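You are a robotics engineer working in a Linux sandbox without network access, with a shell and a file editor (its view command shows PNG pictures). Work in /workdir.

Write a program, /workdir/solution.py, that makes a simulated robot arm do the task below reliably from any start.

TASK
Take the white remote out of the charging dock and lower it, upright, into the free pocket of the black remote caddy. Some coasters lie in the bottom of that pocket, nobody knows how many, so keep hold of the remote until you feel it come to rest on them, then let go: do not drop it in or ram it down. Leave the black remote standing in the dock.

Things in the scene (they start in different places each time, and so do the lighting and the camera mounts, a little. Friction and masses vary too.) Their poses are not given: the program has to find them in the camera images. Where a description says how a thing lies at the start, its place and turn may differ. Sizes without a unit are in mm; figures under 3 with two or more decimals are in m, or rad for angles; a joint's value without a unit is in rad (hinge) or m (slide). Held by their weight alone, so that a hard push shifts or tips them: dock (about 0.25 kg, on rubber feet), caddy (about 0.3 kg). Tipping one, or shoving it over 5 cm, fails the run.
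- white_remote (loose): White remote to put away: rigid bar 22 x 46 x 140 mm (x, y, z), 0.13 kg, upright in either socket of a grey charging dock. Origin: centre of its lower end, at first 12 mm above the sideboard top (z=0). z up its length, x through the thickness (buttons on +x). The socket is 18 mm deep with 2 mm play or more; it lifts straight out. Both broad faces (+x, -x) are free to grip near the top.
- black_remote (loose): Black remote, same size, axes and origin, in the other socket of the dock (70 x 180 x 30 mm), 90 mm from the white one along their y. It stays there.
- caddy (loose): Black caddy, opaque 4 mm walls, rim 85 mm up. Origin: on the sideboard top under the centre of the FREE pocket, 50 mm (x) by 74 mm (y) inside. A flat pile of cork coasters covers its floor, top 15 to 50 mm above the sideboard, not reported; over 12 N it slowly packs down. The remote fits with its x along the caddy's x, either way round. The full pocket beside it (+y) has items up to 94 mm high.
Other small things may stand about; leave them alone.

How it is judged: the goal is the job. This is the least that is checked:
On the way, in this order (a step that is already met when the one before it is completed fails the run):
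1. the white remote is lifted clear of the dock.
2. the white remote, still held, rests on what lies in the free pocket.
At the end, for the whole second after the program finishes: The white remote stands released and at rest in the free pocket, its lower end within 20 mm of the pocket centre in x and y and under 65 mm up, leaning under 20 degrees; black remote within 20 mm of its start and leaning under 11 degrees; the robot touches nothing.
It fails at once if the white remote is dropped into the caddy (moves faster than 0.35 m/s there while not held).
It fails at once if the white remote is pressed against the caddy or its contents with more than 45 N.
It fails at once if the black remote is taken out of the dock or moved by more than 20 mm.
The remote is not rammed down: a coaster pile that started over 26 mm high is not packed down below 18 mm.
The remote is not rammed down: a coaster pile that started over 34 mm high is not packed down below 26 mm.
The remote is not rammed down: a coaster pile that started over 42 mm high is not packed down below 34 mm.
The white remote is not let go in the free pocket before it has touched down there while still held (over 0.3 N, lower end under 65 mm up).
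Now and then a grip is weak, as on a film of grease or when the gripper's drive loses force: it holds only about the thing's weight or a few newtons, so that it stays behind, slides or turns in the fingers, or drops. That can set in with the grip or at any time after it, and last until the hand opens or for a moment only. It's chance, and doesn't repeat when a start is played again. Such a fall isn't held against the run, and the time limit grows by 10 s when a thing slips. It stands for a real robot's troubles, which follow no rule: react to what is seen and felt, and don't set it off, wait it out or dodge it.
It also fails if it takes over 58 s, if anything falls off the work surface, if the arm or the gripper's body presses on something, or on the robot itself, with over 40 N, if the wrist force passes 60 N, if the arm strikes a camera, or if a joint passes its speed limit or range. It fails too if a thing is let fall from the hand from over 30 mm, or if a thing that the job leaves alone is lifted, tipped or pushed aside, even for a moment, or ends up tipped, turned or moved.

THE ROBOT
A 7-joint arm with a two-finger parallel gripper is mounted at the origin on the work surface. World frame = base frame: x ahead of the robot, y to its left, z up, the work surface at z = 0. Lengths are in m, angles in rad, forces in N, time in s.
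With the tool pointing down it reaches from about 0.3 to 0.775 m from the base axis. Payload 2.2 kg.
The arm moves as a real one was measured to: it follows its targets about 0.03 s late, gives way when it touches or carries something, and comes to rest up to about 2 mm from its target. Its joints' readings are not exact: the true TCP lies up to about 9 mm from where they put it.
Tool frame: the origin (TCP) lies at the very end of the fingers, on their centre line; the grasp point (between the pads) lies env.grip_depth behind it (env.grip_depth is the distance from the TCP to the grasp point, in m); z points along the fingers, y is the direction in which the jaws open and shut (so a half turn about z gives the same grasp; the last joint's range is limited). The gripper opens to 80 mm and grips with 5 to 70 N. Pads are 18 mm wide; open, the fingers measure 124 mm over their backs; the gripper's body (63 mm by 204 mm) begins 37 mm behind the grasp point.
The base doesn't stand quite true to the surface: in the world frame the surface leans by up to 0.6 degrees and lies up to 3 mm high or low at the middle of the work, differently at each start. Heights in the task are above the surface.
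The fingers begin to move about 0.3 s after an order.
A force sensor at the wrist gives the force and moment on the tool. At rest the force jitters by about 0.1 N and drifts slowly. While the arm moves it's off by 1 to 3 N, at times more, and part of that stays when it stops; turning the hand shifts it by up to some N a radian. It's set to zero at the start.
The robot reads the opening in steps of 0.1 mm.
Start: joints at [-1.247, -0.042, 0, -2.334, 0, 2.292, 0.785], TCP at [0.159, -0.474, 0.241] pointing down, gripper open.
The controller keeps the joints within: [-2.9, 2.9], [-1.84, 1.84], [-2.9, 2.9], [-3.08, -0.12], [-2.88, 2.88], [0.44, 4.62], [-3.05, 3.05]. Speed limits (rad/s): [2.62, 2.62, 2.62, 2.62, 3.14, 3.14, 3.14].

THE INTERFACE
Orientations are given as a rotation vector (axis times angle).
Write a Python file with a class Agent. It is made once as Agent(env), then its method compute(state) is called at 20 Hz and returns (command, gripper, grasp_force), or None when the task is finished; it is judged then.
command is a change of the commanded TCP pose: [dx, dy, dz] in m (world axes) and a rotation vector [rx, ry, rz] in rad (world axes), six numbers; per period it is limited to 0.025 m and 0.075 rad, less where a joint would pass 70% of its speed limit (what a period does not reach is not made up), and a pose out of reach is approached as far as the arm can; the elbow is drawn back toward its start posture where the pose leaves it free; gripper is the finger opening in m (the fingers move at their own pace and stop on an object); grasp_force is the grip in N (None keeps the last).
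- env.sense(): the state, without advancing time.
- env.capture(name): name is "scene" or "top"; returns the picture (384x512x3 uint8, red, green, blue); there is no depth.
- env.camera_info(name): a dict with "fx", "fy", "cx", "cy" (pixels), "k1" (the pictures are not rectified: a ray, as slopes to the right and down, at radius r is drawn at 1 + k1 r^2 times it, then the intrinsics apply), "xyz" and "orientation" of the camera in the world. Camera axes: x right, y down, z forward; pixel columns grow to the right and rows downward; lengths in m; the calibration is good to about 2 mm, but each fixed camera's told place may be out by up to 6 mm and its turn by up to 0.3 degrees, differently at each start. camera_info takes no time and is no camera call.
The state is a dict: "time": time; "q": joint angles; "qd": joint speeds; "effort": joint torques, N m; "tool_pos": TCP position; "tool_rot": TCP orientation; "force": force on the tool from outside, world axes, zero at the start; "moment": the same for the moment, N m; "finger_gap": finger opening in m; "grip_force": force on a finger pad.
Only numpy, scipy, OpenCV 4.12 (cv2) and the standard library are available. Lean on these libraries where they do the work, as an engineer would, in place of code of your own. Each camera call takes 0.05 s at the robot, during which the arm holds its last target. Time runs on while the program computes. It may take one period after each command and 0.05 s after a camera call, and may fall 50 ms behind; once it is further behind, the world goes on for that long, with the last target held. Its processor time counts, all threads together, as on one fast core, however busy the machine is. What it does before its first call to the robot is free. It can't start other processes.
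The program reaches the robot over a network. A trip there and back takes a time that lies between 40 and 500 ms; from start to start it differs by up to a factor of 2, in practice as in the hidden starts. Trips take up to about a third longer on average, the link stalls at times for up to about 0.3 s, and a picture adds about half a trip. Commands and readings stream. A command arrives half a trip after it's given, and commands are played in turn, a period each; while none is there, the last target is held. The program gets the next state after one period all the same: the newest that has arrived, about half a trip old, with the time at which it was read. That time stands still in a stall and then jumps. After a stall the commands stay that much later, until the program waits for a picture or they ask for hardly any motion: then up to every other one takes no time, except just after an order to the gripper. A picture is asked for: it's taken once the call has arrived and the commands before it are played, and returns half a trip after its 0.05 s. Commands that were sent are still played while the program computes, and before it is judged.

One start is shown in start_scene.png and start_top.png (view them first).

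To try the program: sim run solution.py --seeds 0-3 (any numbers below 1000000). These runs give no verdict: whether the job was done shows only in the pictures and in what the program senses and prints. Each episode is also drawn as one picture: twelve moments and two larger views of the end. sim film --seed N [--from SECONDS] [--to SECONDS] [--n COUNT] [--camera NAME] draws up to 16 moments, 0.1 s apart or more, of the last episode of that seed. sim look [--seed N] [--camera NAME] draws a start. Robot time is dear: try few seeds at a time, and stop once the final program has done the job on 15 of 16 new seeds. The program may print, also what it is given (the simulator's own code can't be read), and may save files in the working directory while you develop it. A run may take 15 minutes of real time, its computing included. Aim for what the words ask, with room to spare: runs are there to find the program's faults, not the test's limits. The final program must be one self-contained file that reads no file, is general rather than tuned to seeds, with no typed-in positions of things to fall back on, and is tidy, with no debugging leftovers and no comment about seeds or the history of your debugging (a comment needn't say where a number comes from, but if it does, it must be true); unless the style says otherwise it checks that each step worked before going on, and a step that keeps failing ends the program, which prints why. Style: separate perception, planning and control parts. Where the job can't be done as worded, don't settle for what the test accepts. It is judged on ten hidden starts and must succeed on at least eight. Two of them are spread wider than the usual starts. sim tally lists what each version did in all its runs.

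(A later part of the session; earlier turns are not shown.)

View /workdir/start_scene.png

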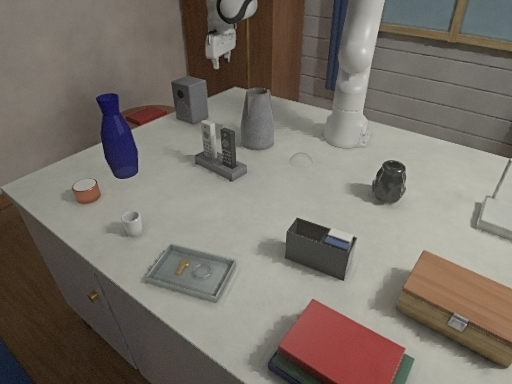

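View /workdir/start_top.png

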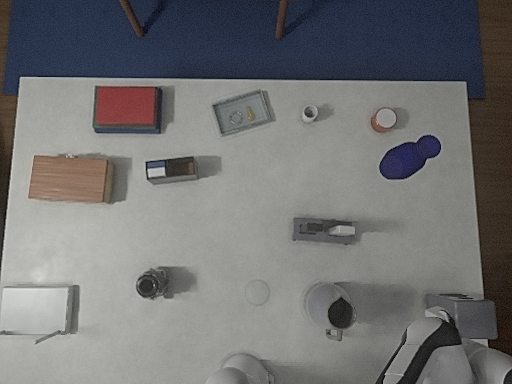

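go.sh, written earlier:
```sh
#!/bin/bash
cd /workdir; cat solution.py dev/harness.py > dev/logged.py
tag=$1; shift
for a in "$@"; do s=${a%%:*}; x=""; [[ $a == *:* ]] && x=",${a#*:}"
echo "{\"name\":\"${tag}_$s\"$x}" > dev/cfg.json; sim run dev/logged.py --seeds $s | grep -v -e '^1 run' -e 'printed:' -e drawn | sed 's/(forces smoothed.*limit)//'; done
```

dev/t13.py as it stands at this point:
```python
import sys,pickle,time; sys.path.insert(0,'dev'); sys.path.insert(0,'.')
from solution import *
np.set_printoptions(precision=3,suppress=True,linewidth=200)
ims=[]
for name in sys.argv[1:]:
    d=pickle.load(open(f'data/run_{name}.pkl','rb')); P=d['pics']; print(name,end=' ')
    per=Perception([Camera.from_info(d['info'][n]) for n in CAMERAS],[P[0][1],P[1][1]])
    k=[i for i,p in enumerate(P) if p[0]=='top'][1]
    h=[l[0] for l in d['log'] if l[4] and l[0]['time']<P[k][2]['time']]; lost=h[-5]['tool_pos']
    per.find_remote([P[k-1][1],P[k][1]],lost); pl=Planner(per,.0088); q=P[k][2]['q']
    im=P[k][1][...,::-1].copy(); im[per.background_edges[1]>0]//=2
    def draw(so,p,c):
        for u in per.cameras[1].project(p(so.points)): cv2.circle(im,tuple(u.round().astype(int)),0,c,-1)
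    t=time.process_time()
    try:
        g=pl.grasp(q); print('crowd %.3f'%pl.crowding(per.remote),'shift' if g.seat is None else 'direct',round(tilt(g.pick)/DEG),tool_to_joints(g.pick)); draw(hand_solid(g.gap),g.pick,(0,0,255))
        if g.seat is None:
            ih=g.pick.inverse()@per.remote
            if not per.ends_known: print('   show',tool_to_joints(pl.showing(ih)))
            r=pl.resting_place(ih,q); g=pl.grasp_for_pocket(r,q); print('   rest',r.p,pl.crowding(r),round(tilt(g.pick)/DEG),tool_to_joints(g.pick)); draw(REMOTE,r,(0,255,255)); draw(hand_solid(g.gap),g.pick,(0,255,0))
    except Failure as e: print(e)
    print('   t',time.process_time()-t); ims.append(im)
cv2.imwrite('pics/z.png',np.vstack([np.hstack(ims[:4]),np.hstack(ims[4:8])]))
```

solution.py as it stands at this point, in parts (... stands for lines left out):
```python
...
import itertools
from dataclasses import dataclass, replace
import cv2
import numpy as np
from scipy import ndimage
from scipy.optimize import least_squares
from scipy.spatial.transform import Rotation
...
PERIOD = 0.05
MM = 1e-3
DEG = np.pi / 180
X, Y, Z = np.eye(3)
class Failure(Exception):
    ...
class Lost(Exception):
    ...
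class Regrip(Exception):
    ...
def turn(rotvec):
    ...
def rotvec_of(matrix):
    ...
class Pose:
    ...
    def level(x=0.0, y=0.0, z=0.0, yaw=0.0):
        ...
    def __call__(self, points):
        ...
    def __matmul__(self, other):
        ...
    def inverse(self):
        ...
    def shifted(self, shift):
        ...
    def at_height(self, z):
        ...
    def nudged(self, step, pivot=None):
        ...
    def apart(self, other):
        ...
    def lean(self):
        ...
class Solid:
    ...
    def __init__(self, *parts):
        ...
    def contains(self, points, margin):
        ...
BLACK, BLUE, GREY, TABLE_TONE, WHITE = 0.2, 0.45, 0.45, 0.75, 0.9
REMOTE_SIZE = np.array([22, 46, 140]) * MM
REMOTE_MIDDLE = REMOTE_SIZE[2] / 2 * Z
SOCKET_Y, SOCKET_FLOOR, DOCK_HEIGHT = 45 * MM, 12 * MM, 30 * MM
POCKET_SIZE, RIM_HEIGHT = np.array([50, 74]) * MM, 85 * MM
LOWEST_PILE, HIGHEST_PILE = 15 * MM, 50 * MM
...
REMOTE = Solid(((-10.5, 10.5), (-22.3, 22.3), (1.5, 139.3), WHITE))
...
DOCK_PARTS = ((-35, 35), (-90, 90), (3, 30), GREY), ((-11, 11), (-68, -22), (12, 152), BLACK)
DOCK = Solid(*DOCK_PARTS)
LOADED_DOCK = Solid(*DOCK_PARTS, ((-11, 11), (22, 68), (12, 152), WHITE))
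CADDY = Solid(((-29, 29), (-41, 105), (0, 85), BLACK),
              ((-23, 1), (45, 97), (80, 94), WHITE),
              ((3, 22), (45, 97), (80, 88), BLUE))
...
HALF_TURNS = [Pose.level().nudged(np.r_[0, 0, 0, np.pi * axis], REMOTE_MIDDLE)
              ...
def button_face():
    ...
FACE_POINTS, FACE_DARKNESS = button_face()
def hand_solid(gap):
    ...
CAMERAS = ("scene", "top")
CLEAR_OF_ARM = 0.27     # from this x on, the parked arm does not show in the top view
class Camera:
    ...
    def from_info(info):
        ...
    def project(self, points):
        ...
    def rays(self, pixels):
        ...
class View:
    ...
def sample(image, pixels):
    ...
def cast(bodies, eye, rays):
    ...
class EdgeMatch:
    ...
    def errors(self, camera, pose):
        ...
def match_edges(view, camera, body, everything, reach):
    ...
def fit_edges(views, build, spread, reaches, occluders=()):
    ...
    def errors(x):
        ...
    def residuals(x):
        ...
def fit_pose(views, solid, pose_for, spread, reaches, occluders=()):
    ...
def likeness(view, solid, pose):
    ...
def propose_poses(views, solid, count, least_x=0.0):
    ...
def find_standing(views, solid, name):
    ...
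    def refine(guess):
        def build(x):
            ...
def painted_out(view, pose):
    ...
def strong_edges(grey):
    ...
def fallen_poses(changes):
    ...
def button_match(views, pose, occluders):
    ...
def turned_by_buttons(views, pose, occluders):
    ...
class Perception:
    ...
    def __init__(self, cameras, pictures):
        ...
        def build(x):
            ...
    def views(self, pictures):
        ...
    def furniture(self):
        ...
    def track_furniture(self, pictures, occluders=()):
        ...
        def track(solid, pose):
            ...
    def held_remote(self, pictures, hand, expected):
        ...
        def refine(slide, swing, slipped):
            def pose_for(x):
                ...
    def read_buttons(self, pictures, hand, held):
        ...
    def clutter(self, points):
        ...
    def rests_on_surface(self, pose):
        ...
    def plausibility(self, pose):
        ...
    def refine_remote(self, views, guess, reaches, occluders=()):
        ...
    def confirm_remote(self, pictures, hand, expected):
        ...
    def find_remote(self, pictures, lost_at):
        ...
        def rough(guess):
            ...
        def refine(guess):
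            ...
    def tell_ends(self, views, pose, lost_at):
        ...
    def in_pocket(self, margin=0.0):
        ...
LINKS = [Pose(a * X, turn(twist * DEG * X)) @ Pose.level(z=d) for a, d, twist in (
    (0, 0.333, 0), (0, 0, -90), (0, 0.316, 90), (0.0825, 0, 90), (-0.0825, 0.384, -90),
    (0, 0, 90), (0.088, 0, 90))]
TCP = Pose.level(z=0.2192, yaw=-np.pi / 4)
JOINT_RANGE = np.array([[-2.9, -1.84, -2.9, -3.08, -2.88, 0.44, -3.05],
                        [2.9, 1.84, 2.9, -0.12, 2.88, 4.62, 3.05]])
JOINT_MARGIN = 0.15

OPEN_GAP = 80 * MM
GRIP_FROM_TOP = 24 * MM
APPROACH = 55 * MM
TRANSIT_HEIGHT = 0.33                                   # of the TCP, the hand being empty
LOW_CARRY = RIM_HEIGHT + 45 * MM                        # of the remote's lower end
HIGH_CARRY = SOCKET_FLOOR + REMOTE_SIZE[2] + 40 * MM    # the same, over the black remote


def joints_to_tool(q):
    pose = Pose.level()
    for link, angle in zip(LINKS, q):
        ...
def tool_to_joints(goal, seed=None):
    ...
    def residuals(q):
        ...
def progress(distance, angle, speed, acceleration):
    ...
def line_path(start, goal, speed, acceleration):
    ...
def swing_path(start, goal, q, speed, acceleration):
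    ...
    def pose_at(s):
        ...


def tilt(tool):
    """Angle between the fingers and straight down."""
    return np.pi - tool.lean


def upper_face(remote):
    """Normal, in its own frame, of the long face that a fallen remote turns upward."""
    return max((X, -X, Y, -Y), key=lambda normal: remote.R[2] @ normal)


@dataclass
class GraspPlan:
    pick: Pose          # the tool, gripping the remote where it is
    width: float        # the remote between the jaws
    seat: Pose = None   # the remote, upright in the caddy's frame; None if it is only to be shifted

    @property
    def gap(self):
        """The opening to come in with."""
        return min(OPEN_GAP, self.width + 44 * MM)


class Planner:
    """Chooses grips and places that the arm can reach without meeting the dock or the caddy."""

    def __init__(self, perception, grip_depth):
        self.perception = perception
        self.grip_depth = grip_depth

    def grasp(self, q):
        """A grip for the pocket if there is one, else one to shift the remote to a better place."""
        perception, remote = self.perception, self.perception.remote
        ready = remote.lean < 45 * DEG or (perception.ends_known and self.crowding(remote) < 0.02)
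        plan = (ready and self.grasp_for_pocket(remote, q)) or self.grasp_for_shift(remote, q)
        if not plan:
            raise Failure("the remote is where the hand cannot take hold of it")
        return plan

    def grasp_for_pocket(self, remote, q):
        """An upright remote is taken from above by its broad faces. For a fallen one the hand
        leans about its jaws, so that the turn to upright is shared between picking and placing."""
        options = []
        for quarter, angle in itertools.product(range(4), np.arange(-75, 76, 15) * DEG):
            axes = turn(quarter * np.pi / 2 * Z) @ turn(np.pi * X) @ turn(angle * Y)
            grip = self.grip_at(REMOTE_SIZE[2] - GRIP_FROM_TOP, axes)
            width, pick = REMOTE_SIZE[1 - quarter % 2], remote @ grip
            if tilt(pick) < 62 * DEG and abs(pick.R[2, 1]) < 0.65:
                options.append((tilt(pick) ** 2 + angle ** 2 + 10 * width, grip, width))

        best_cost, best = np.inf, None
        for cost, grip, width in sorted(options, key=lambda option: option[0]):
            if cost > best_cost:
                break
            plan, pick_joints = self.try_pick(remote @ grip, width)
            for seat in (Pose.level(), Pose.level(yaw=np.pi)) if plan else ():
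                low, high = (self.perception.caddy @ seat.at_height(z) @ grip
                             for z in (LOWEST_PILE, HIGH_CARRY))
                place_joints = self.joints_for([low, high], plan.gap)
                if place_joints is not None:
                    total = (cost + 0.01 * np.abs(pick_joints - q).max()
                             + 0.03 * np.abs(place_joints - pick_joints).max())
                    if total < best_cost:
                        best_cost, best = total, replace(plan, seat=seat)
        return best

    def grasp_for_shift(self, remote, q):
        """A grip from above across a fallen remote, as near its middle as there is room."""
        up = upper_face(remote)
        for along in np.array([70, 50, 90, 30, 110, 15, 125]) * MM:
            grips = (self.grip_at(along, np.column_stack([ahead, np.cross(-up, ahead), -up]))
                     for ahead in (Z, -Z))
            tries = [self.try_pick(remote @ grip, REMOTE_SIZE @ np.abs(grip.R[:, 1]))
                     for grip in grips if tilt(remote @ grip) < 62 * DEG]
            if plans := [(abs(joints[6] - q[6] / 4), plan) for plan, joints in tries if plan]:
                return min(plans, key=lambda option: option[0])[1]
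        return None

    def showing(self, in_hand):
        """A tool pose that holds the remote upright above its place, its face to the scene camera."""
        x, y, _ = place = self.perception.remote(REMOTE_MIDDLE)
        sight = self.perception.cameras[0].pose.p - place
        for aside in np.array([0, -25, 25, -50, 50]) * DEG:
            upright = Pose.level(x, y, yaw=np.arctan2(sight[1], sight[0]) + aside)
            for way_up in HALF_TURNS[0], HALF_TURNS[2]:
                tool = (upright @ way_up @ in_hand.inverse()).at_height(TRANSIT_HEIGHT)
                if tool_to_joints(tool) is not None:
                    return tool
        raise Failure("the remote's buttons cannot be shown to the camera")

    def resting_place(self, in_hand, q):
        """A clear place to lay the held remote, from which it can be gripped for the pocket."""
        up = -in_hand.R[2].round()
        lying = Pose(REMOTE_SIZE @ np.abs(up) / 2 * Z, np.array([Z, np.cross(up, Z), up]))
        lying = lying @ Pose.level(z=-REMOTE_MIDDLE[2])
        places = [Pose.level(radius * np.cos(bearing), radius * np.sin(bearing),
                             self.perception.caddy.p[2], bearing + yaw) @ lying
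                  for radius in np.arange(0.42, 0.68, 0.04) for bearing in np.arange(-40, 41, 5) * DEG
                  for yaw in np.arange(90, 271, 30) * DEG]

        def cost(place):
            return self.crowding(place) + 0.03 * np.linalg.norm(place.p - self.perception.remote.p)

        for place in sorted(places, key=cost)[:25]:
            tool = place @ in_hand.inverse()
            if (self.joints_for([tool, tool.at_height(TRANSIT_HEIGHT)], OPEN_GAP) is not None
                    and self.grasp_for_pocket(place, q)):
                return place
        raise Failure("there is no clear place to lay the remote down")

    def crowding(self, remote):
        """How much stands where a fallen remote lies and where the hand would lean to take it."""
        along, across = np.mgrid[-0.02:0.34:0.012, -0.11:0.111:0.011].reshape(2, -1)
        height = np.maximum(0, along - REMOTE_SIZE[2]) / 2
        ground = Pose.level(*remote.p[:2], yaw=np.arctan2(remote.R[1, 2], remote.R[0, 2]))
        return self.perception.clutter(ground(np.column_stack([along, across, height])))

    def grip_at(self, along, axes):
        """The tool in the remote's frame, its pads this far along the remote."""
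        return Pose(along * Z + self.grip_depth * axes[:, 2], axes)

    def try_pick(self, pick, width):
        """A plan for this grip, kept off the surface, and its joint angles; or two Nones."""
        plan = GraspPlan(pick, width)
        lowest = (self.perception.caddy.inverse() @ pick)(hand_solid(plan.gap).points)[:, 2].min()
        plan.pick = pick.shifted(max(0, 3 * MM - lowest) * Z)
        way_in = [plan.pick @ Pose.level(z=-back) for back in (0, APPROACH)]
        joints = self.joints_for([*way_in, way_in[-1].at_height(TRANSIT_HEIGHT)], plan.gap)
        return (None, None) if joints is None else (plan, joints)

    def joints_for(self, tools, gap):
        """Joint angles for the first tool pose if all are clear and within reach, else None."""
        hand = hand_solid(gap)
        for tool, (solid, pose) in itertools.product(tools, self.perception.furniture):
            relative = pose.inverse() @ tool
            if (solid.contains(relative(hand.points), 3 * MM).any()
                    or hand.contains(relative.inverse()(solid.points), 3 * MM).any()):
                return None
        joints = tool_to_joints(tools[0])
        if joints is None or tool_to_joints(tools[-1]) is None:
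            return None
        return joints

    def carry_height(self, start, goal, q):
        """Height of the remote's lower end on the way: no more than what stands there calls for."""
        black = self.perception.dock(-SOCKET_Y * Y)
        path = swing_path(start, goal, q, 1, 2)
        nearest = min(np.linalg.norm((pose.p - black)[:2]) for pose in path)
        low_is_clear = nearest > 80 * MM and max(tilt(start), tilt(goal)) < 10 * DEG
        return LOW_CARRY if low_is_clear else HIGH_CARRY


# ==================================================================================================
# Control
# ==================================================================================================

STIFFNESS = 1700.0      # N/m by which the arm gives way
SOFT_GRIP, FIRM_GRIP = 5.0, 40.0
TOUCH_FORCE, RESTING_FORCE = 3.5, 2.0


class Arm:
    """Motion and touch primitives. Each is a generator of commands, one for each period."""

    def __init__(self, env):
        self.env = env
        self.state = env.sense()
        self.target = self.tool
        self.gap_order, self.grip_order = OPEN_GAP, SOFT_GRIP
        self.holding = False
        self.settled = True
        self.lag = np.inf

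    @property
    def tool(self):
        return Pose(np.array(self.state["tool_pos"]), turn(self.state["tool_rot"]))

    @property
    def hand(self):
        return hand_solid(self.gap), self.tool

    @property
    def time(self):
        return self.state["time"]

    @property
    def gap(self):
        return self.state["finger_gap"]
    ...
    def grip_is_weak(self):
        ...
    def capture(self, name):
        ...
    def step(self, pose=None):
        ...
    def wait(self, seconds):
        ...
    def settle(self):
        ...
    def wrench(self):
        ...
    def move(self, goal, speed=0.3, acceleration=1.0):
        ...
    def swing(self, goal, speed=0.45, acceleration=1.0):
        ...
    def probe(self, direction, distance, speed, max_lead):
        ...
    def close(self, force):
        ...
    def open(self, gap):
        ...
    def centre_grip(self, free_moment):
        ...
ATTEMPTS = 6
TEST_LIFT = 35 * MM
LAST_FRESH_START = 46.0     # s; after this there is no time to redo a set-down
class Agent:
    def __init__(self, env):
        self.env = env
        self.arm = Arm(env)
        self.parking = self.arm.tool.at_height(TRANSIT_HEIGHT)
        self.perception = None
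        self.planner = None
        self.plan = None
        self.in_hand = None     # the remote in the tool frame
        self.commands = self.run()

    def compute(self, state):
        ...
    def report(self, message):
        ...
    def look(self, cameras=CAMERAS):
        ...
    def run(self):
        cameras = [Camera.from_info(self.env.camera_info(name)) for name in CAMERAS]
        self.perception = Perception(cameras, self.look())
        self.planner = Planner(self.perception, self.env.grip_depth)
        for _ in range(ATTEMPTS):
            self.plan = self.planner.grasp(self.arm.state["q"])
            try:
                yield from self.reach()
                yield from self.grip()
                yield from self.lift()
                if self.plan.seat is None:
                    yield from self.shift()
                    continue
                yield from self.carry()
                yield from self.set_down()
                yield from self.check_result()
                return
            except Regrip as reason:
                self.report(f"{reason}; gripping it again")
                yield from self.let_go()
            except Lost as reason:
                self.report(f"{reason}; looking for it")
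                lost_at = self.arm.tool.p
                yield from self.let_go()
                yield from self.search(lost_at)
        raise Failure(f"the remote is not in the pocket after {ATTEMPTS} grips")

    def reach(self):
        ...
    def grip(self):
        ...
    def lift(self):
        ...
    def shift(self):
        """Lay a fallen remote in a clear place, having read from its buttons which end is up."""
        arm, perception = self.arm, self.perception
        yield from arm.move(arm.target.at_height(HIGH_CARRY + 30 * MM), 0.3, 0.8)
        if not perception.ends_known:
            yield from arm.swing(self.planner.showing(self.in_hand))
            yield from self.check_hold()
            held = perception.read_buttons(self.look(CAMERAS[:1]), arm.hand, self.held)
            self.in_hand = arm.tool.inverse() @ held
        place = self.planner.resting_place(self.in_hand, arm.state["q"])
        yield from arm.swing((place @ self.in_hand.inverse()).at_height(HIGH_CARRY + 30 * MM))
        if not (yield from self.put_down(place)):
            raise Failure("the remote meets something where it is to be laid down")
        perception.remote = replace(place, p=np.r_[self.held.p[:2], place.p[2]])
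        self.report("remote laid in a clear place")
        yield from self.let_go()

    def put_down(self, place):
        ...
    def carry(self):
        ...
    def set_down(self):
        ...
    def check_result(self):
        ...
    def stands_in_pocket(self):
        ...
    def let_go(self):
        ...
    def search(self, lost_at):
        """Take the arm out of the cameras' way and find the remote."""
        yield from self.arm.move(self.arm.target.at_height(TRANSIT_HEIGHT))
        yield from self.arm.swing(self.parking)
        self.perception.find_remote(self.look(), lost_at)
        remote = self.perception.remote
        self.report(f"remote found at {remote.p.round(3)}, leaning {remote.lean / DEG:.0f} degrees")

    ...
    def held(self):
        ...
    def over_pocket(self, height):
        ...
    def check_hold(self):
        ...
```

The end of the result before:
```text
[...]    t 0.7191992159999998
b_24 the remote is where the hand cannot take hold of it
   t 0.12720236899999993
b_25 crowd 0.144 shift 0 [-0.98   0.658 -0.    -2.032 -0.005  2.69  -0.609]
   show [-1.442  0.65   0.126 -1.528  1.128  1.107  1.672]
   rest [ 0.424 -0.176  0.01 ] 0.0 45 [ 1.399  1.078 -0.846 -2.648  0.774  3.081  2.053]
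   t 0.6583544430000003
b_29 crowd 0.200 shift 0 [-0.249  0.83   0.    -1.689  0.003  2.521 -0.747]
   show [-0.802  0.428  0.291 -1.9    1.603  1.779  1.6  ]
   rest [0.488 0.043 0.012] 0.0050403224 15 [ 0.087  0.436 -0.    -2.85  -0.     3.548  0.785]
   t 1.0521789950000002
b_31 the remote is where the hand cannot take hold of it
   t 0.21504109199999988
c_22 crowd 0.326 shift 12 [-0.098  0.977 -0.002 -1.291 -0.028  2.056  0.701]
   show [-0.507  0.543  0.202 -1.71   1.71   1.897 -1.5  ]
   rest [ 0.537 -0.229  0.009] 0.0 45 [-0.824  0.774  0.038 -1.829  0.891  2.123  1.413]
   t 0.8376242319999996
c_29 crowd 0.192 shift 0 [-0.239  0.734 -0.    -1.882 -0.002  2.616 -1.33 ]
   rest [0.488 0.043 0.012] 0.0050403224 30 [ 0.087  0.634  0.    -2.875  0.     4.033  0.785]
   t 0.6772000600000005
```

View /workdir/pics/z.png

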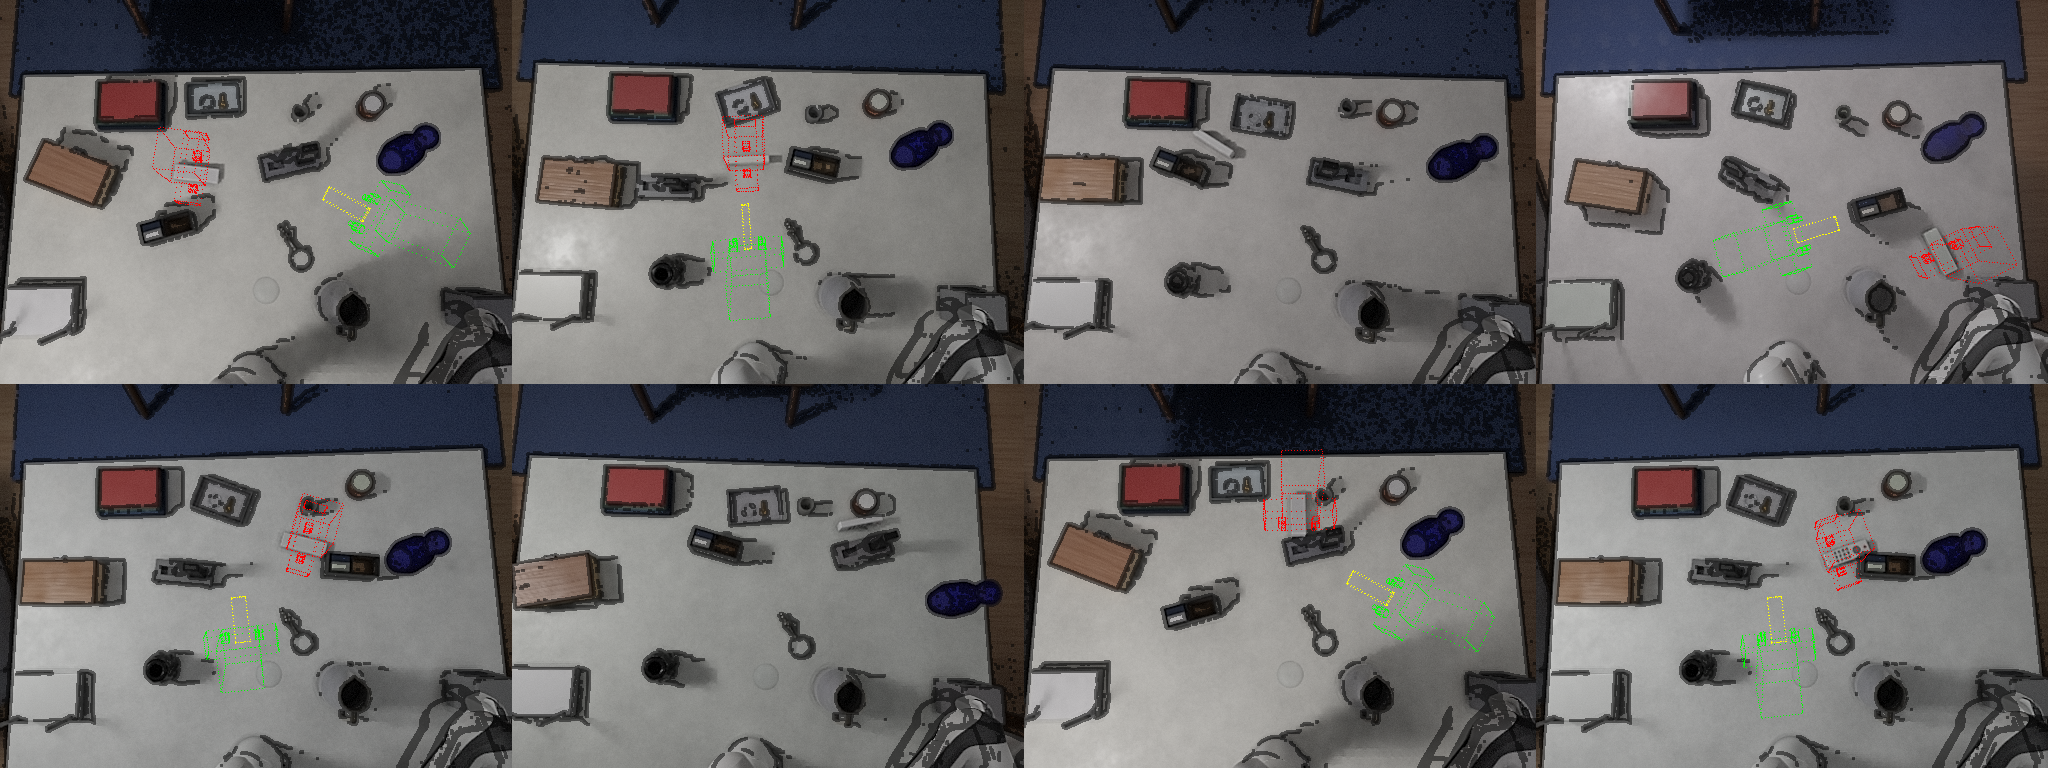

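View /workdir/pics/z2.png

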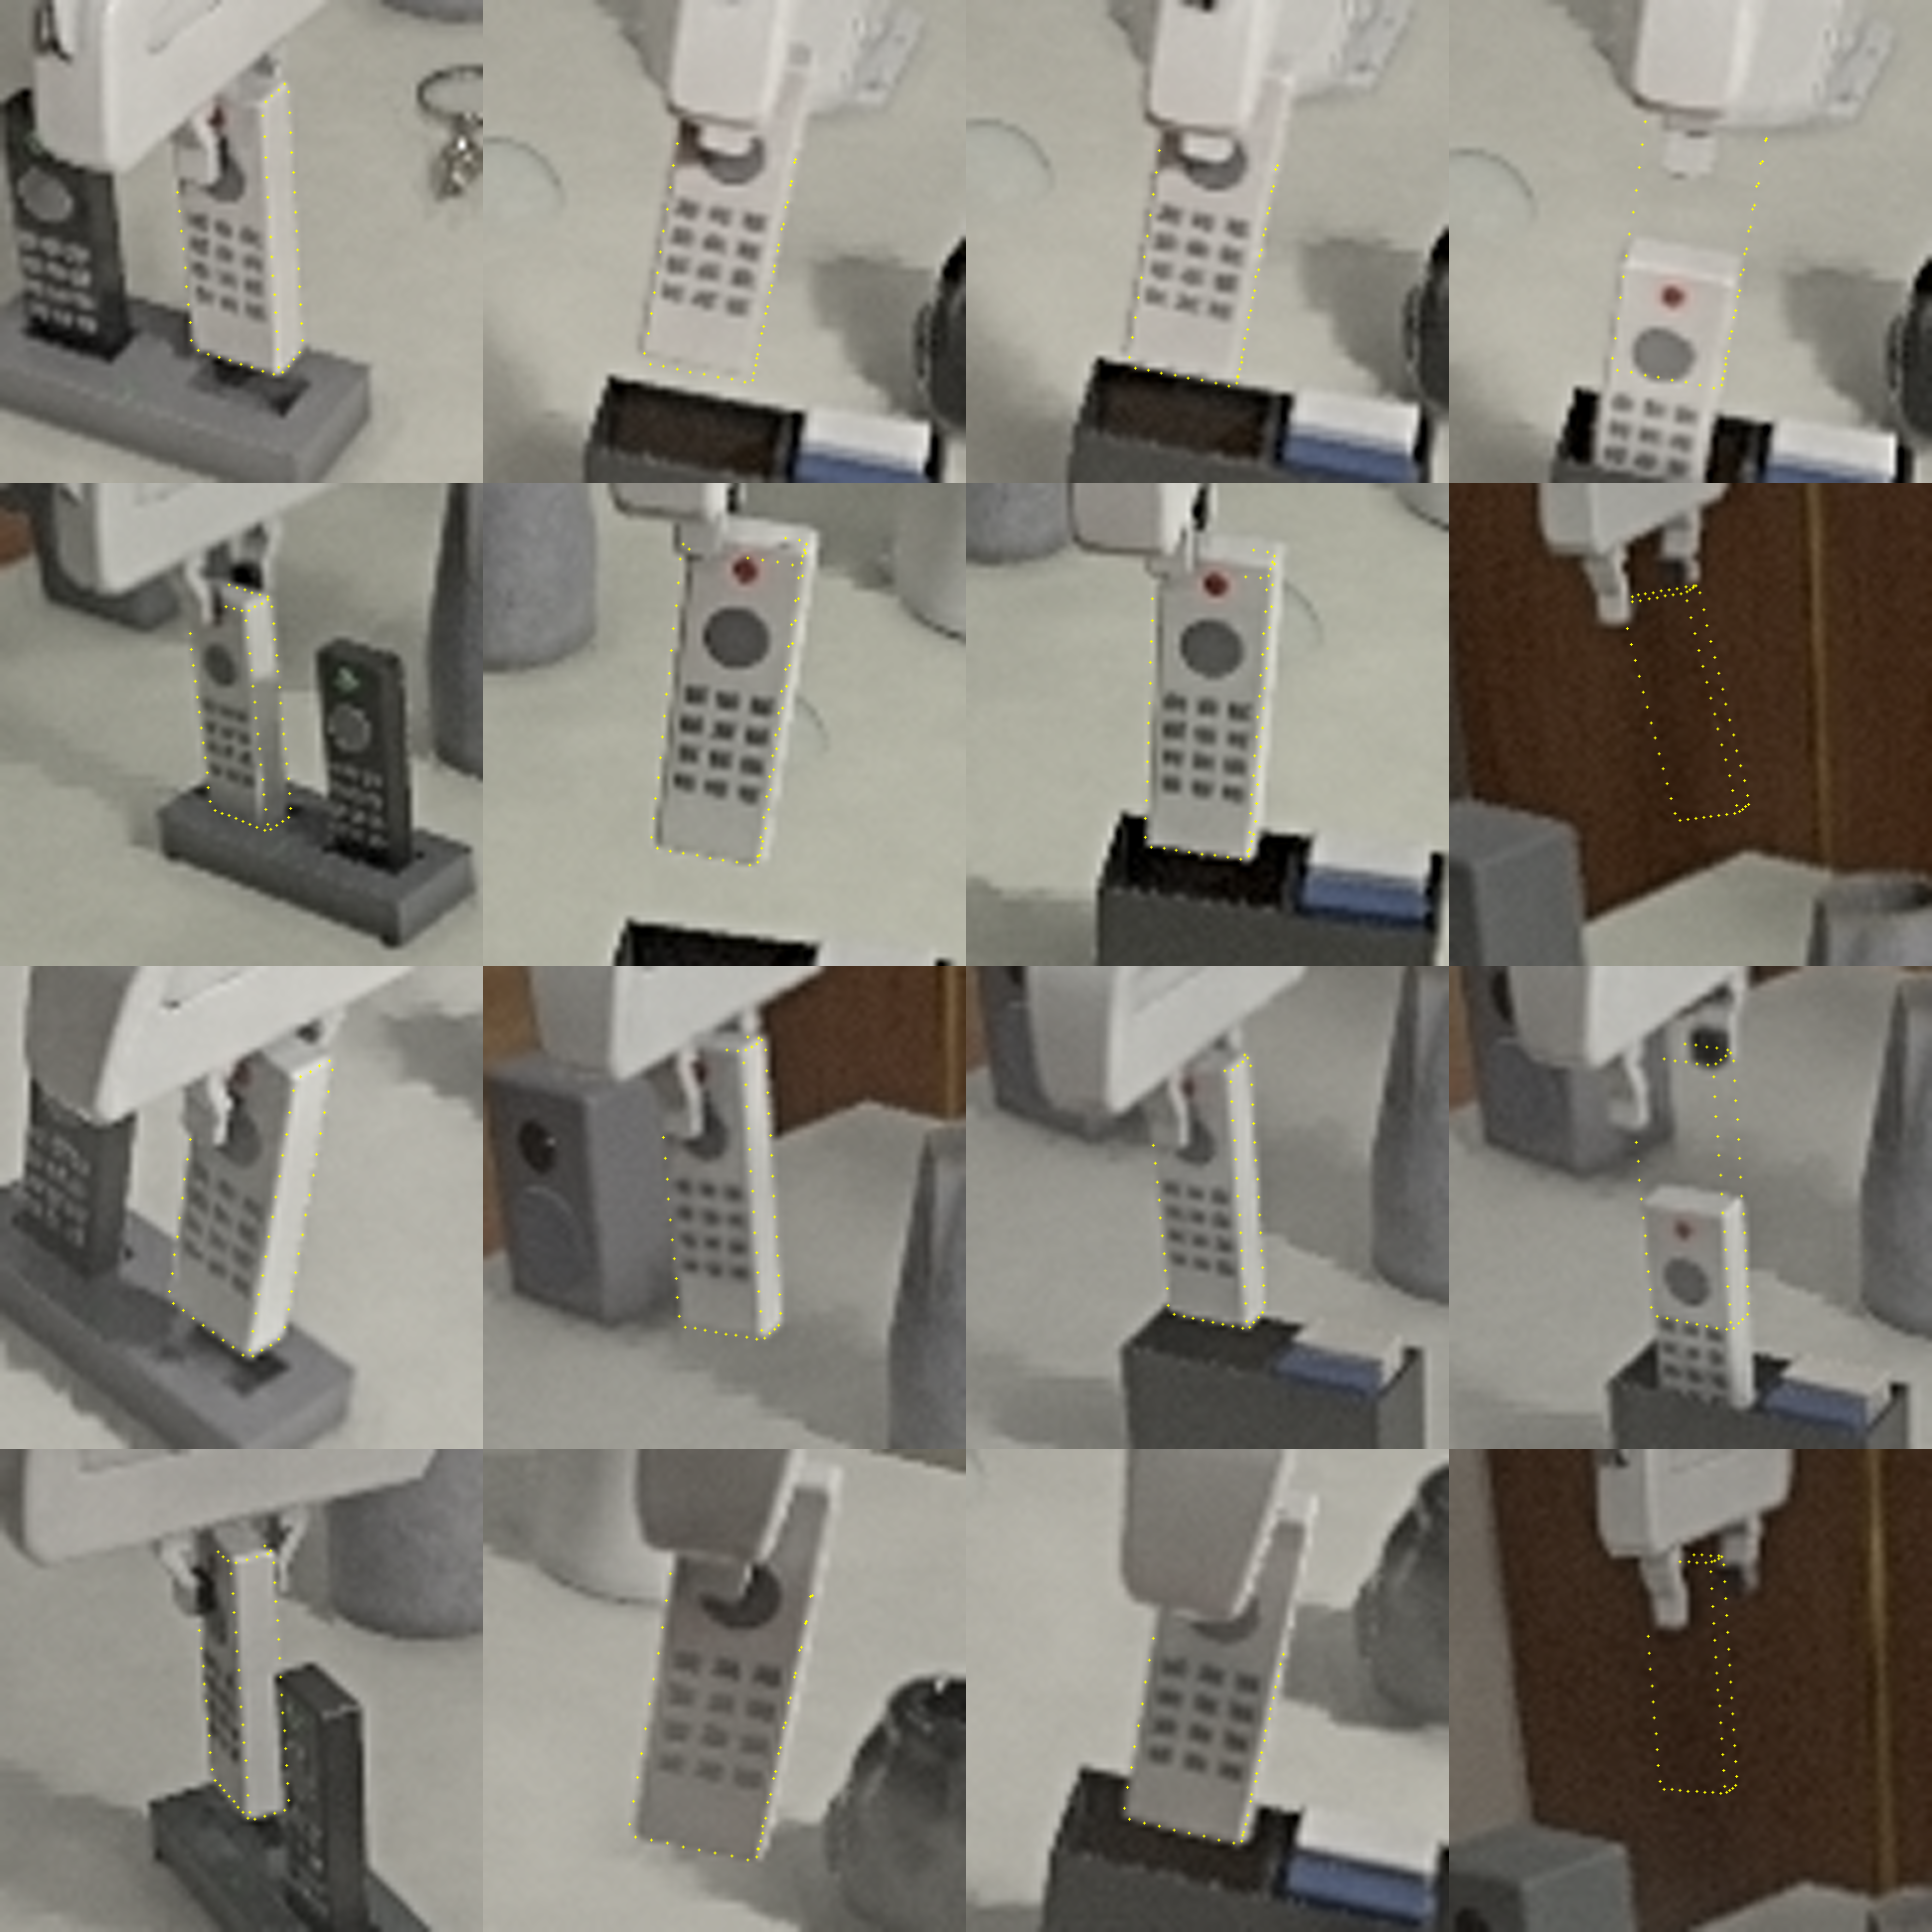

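```bash
cd /workdir; python3 - <<'E'
p='solution.py'; s=open(p).read()
def rep(a,b):
    global s
    assert s.count(a)==1,(s.count(a),a); s=s.replace(a,b)
def between(a,b,new):
    global s
    i=s.index(a); j=s.index(b,i); s=s[:i]+new+s[j:]
rep('''def upper_face(remote):''','''def strain(q):
    """A cost for postures with the elbow swung aside or folded tightly."""
    return q[2] ** 2 + 3 * max(0, -2.6 - q[3])


def upper_face(remote):''')
between("    pick: Pose          #","    @property\n    def gap(self):\n        \"\"\"The opening",'''    pick: Pose                  # the tool, gripping the remote where it is
    width: float                # the remote between the jaws
    joints: np.ndarray = None   # at the pick
    seat: Pose = None           # the remote, upright in the caddy's frame; None for a shift
    cost: float = np.inf

''')
between("        best_cost, best = np.inf, None","    def showing",'''        best = None
        for cost, grip, width in sorted(options, key=lambda option: option[0]):
            if best and cost > best.cost:
                break
            if not (plan := self.try_pick(remote @ grip, width)):
                continue
            for seat in Pose.level(), Pose.level(yaw=np.pi):
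                low, high = (self.perception.caddy @ seat.at_height(z) @ grip
                             for z in (LOWEST_PILE, HIGH_CARRY))
                if (joints := self.joints_for([low, high], plan.gap)) is None:
                    continue
                total = (cost + 0.01 * np.abs(plan.joints - q).max()
                         + 0.03 * np.abs(joints - plan.joints).max())
                if tilt(low) > 10 * DEG:
                    total += strain(plan.joints) + strain(joints)
                if not best or total < best.cost:
                    best = replace(plan, seat=seat, cost=total)
        return best

    def grasp_for_shift(self, remote):
        """A grip from above across a fallen remote, near its middle and clear of other things."""
        up, plans = upper_face(remote), []
        for along, ahead in itertools.product(np.linspace(15, 125, 7) * MM, (Z, -Z)):
            grip = self.grip_at(along, np.column_stack([ahead, np.cross(-up, ahead), -up]))
            pick = remote @ grip.shifted((REMOTE_SIZE @ np.abs(up) / 2 - 10 * MM) * up)
            if plan := self.try_pick(pick, REMOTE_SIZE @ np.abs(grip.R[:, 1])):
                hand = plan.pick(hand_solid(plan.gap).points)
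                plan.cost = (self.perception.clutter(hand[hand[:, 2] < 0.09])
                             + abs(along - REMOTE_MIDDLE[2]) + 0.01 * abs(plan.joints[6]))
                plans.append(plan)
        return min(plans, key=lambda plan: plan.cost, default=None)

''')
rep("self.grasp_for_shift(remote, q)","self.grasp_for_shift(remote)")
between("        def cost(place):","    def crowding",'''        def awkwardness(place):
            return 20 * self.crowding(place) + np.linalg.norm(place.p - self.perception.remote.p)

        best_cost, best = np.inf, None
        for place in sorted(places, key=awkwardness)[:20]:
            tool = place @ in_hand.inverse()
            if self.joints_for([tool, tool.at_height(TRANSIT_HEIGHT)], OPEN_GAP) is None:
                continue
            plan = self.grasp_for_pocket(place, q)
            if plan and plan.cost < best_cost:
                best_cost, best = plan.cost, place
            if best_cost < EASY_GRASP_COST:
                break
        if best is None:
            raise Failure("there is no clear place to lay the remote down")
        return best

''')
rep("APPROACH = 55 * MM\n","APPROACH = 55 * MM\nEASY_GRASP_COST = 2.0\n")
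rep('and its joint angles; or two Nones."""','or None if it cannot be made."""')
rep('''        joints = self.joints_for([*way_in, way_in[-1].at_height(TRANSIT_HEIGHT)], plan.gap)
        return (None, None) if joints is None else (plan, joints)
''','''        plan.joints = self.joints_for([*way_in, way_in[-1].at_height(TRANSIT_HEIGHT)], plan.gap)
        return None if plan.joints is None else plan
''')
rep('''        ready = remote.lean < 45 * DEG or (perception.ends_known and self.crowding(remote) < 0.02)
        plan = (ready and self.grasp_for_pocket(remote, q)) or self.grasp_for_shift(remote)
''','''        if remote.lean < 45 * DEG:
            plan = self.grasp_for_pocket(remote, q)
        else:
            ready = perception.ends_known and (laid_down or self.crowding(remote) < 0.02)
            plan = (ready and self.grasp_for_pocket(remote, q)) or self.grasp_for_shift(remote)
''')
rep("def grasp(self, q):","def grasp(self, q, laid_down):")
rep('self.planner.grasp(self.arm.state["q"])','self.planner.grasp(self.arm.state["q"], self.laid_down)')
rep("        self.in_hand = None     # the remote in the tool frame\n","        self.in_hand = None     # the remote in the tool frame\n        self.laid_down = False  # whether it lies in a place chosen for it\n")
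rep('''        self.report("remote laid in a clear place")''','''        self.laid_down = True
        self.report("remote laid in a clear place")''')
rep('''        self.perception.find_remote(self.look(), lost_at)
''','''        self.perception.find_remote(self.look(), lost_at)
        self.laid_down = False
''')
open(p,'w').write(s)
E
sed -i 's/pl.grasp(q)/pl.grasp(q,False)/; s/round(tilt(g.pick)\/DEG),tool/round(tilt(g.pick)\/DEG),round(g.cost,2),tool/g' dev/t13.py;  OMP_NUM_THREADS=1 python3 dev/t13.py b_22 b_23 b_24 b_25 b_29 b_31 c_22 c_29;  dev/go.sh d '22:"drop":2.9' '23:"drop":3.2' '29:"drop":3.2' '25:"drop":3.0'
```

```text
b_22 crowd 0.119 shift 0 0.06 [ 0.279  0.734  0.    -1.881  0.001  2.617 -0.386]
   show [ 0.155  0.473 -0.001 -2.326 -0.348  4.39   0.9  ]
   rest [ 0.537 -0.229  0.009] 0.0 45 1.8 [-0.824  0.774  0.038 -1.829  0.891  2.123 -1.728]
   t 0.8898925520000001
b_23 crowd 0.177 shift 0 0.02 [ 0.064  0.686 -0.    -1.885 -0.     2.57  -0.776]
   rest [ 0.601 -0.035  0.024] 0.0072604646 45 1.6 [ 0.621  0.793 -0.241 -2.466  0.764  3.863 -2.08 ]
   t 3.470786393999999
b_24 the remote is where the hand cannot take hold of it
   t 0.12186311700000019
b_25 crowd 0.144 shift 0 0.01 [-0.98   0.658 -0.    -2.032 -0.005  2.69  -0.609]
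   show [-1.442  0.65   0.126 -1.528  1.128  1.107  1.672]
   rest [ 0.424 -0.176  0.01 ] 0.0 45 1.81 [ 0.096  0.422 -0.05  -2.55  -1.606  2.397  0.545]
   t 0.960310969
b_29 crowd 0.200 shift 0 0.09 [-0.222  0.83   0.    -1.685  0.003  2.517 -0.719]
   show [-0.805  0.427  0.292 -1.901  1.602  1.779  1.6  ]
   rest [ 0.635 -0.091  0.012] 0.025024602 45 1.85 [ 0.419  0.844 -0.158 -2.307  0.84   3.838  0.899]
   t 2.5831008939999993
b_31 the remote is where the hand cannot take hold of it
   t 0.20206284700000054
c_22 crowd 0.326 shift 12 0.1 [-0.097  0.99  -0.002 -1.266 -0.027  2.044  0.701]
   show [-0.511  0.542  0.204 -1.712  1.708  1.897 -1.5  ]
   rest [ 0.537 -0.229  0.009] 0.0 45 1.8 [-0.824  0.774  0.038 -1.829  0.891  2.123 -1.728]
   t 0.9147084319999976
c_29 crowd 0.192 shift 0 0.05 [-0.243  0.736 -0.    -1.876 -0.002  2.612 -1.335]
   rest [ 0.635 -0.091  0.012] 0.025024602 45 1.95 [ 0.419  0.844 -0.158 -2.307  0.84   3.838  0.899]
   t 2.7254509969999994
seed 22: ran (40.49 s, 3.38 s of it while the program computed)
  peaks : {'wrist_N': 7.69, 'joint_speed': 0.57}
     10.2 s  remote gripped
             held [-2.7  1.9  1.4] [-0.1 -0.  -0. ]
     13.5 s  the remote slipped out of the fingers; looking for it
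     18.4 s  remote found at [0.594 0.101 0.011], leaning 90 degrees
     28.3 s  remote gripped
             held [-9.  -4.2  1.6] [-0.2 -0.  -0. ]
     39.1 s  giving up: the remote meets something where it is to be laid down
seed 23: stopped at 58.00 s: out of time (58.0 s, 6.08 s of it while the program computed)
  peaks : {'wrist_N': 7.3, 'joint_speed': 0.41}
     10.6 s  remote gripped
             held [-0.4 -0.7  0.2] [0.1 0.  0. ]
     14.4 s  the remote slipped out of the fingers; looking for it
     19.6 s  remote found at [0.615 0.145 0.022], leaning 90 degrees
     29.4 s  remote gripped
     39.3 s  remote laid in a clear place
     50.4 s  remote gripped
             held [  3.6  15.7 -14.5] [ 2.2 -0.  -0.1]
             held [-0.1 -1.6 -0.3] [-0.1 -0.1 -0.1]
seed 29: ran (32.76 s, 1.69 s of it while the program computed)
  peaks : {'wrist_N': 3.25, 'joint_speed': 0.26}
     10.9 s  the fingers hold the remote with only 6 N; gripping it again
     16.3 s  remote gripped
             held [ 0.3 -0.3 -0.4] [ 0.1  0.  -0. ]
             held [-2.5 -0.   2.7] [-0.   0.1 -0. ]
             held [-1.1  0.4  0.2] [ 0.   0.1 -0.1]
     29.0 s  remote rests on the coasters, 31 mm up
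     31.4 s  done: the remote stands (-2, 3) mm from the pocket's centre and leans 1 degrees
seed 25: ran (20.93 s, 2.54 s of it while the program computed)
  peaks : {'wrist_N': 5.3, 'joint_speed': 0.41}
      9.6 s  remote gripped
             held [0.8 0.4 0.6] [-0.  -0.1 -0.1]
     12.9 s  the remote slipped out of the fingers; looking for it
     18.2 s  remote found at [ 0.535 -0.175  0.011], leaning 90 degrees
     18.2 s  giving up: the remote is where the hand cannot take hold of it
```

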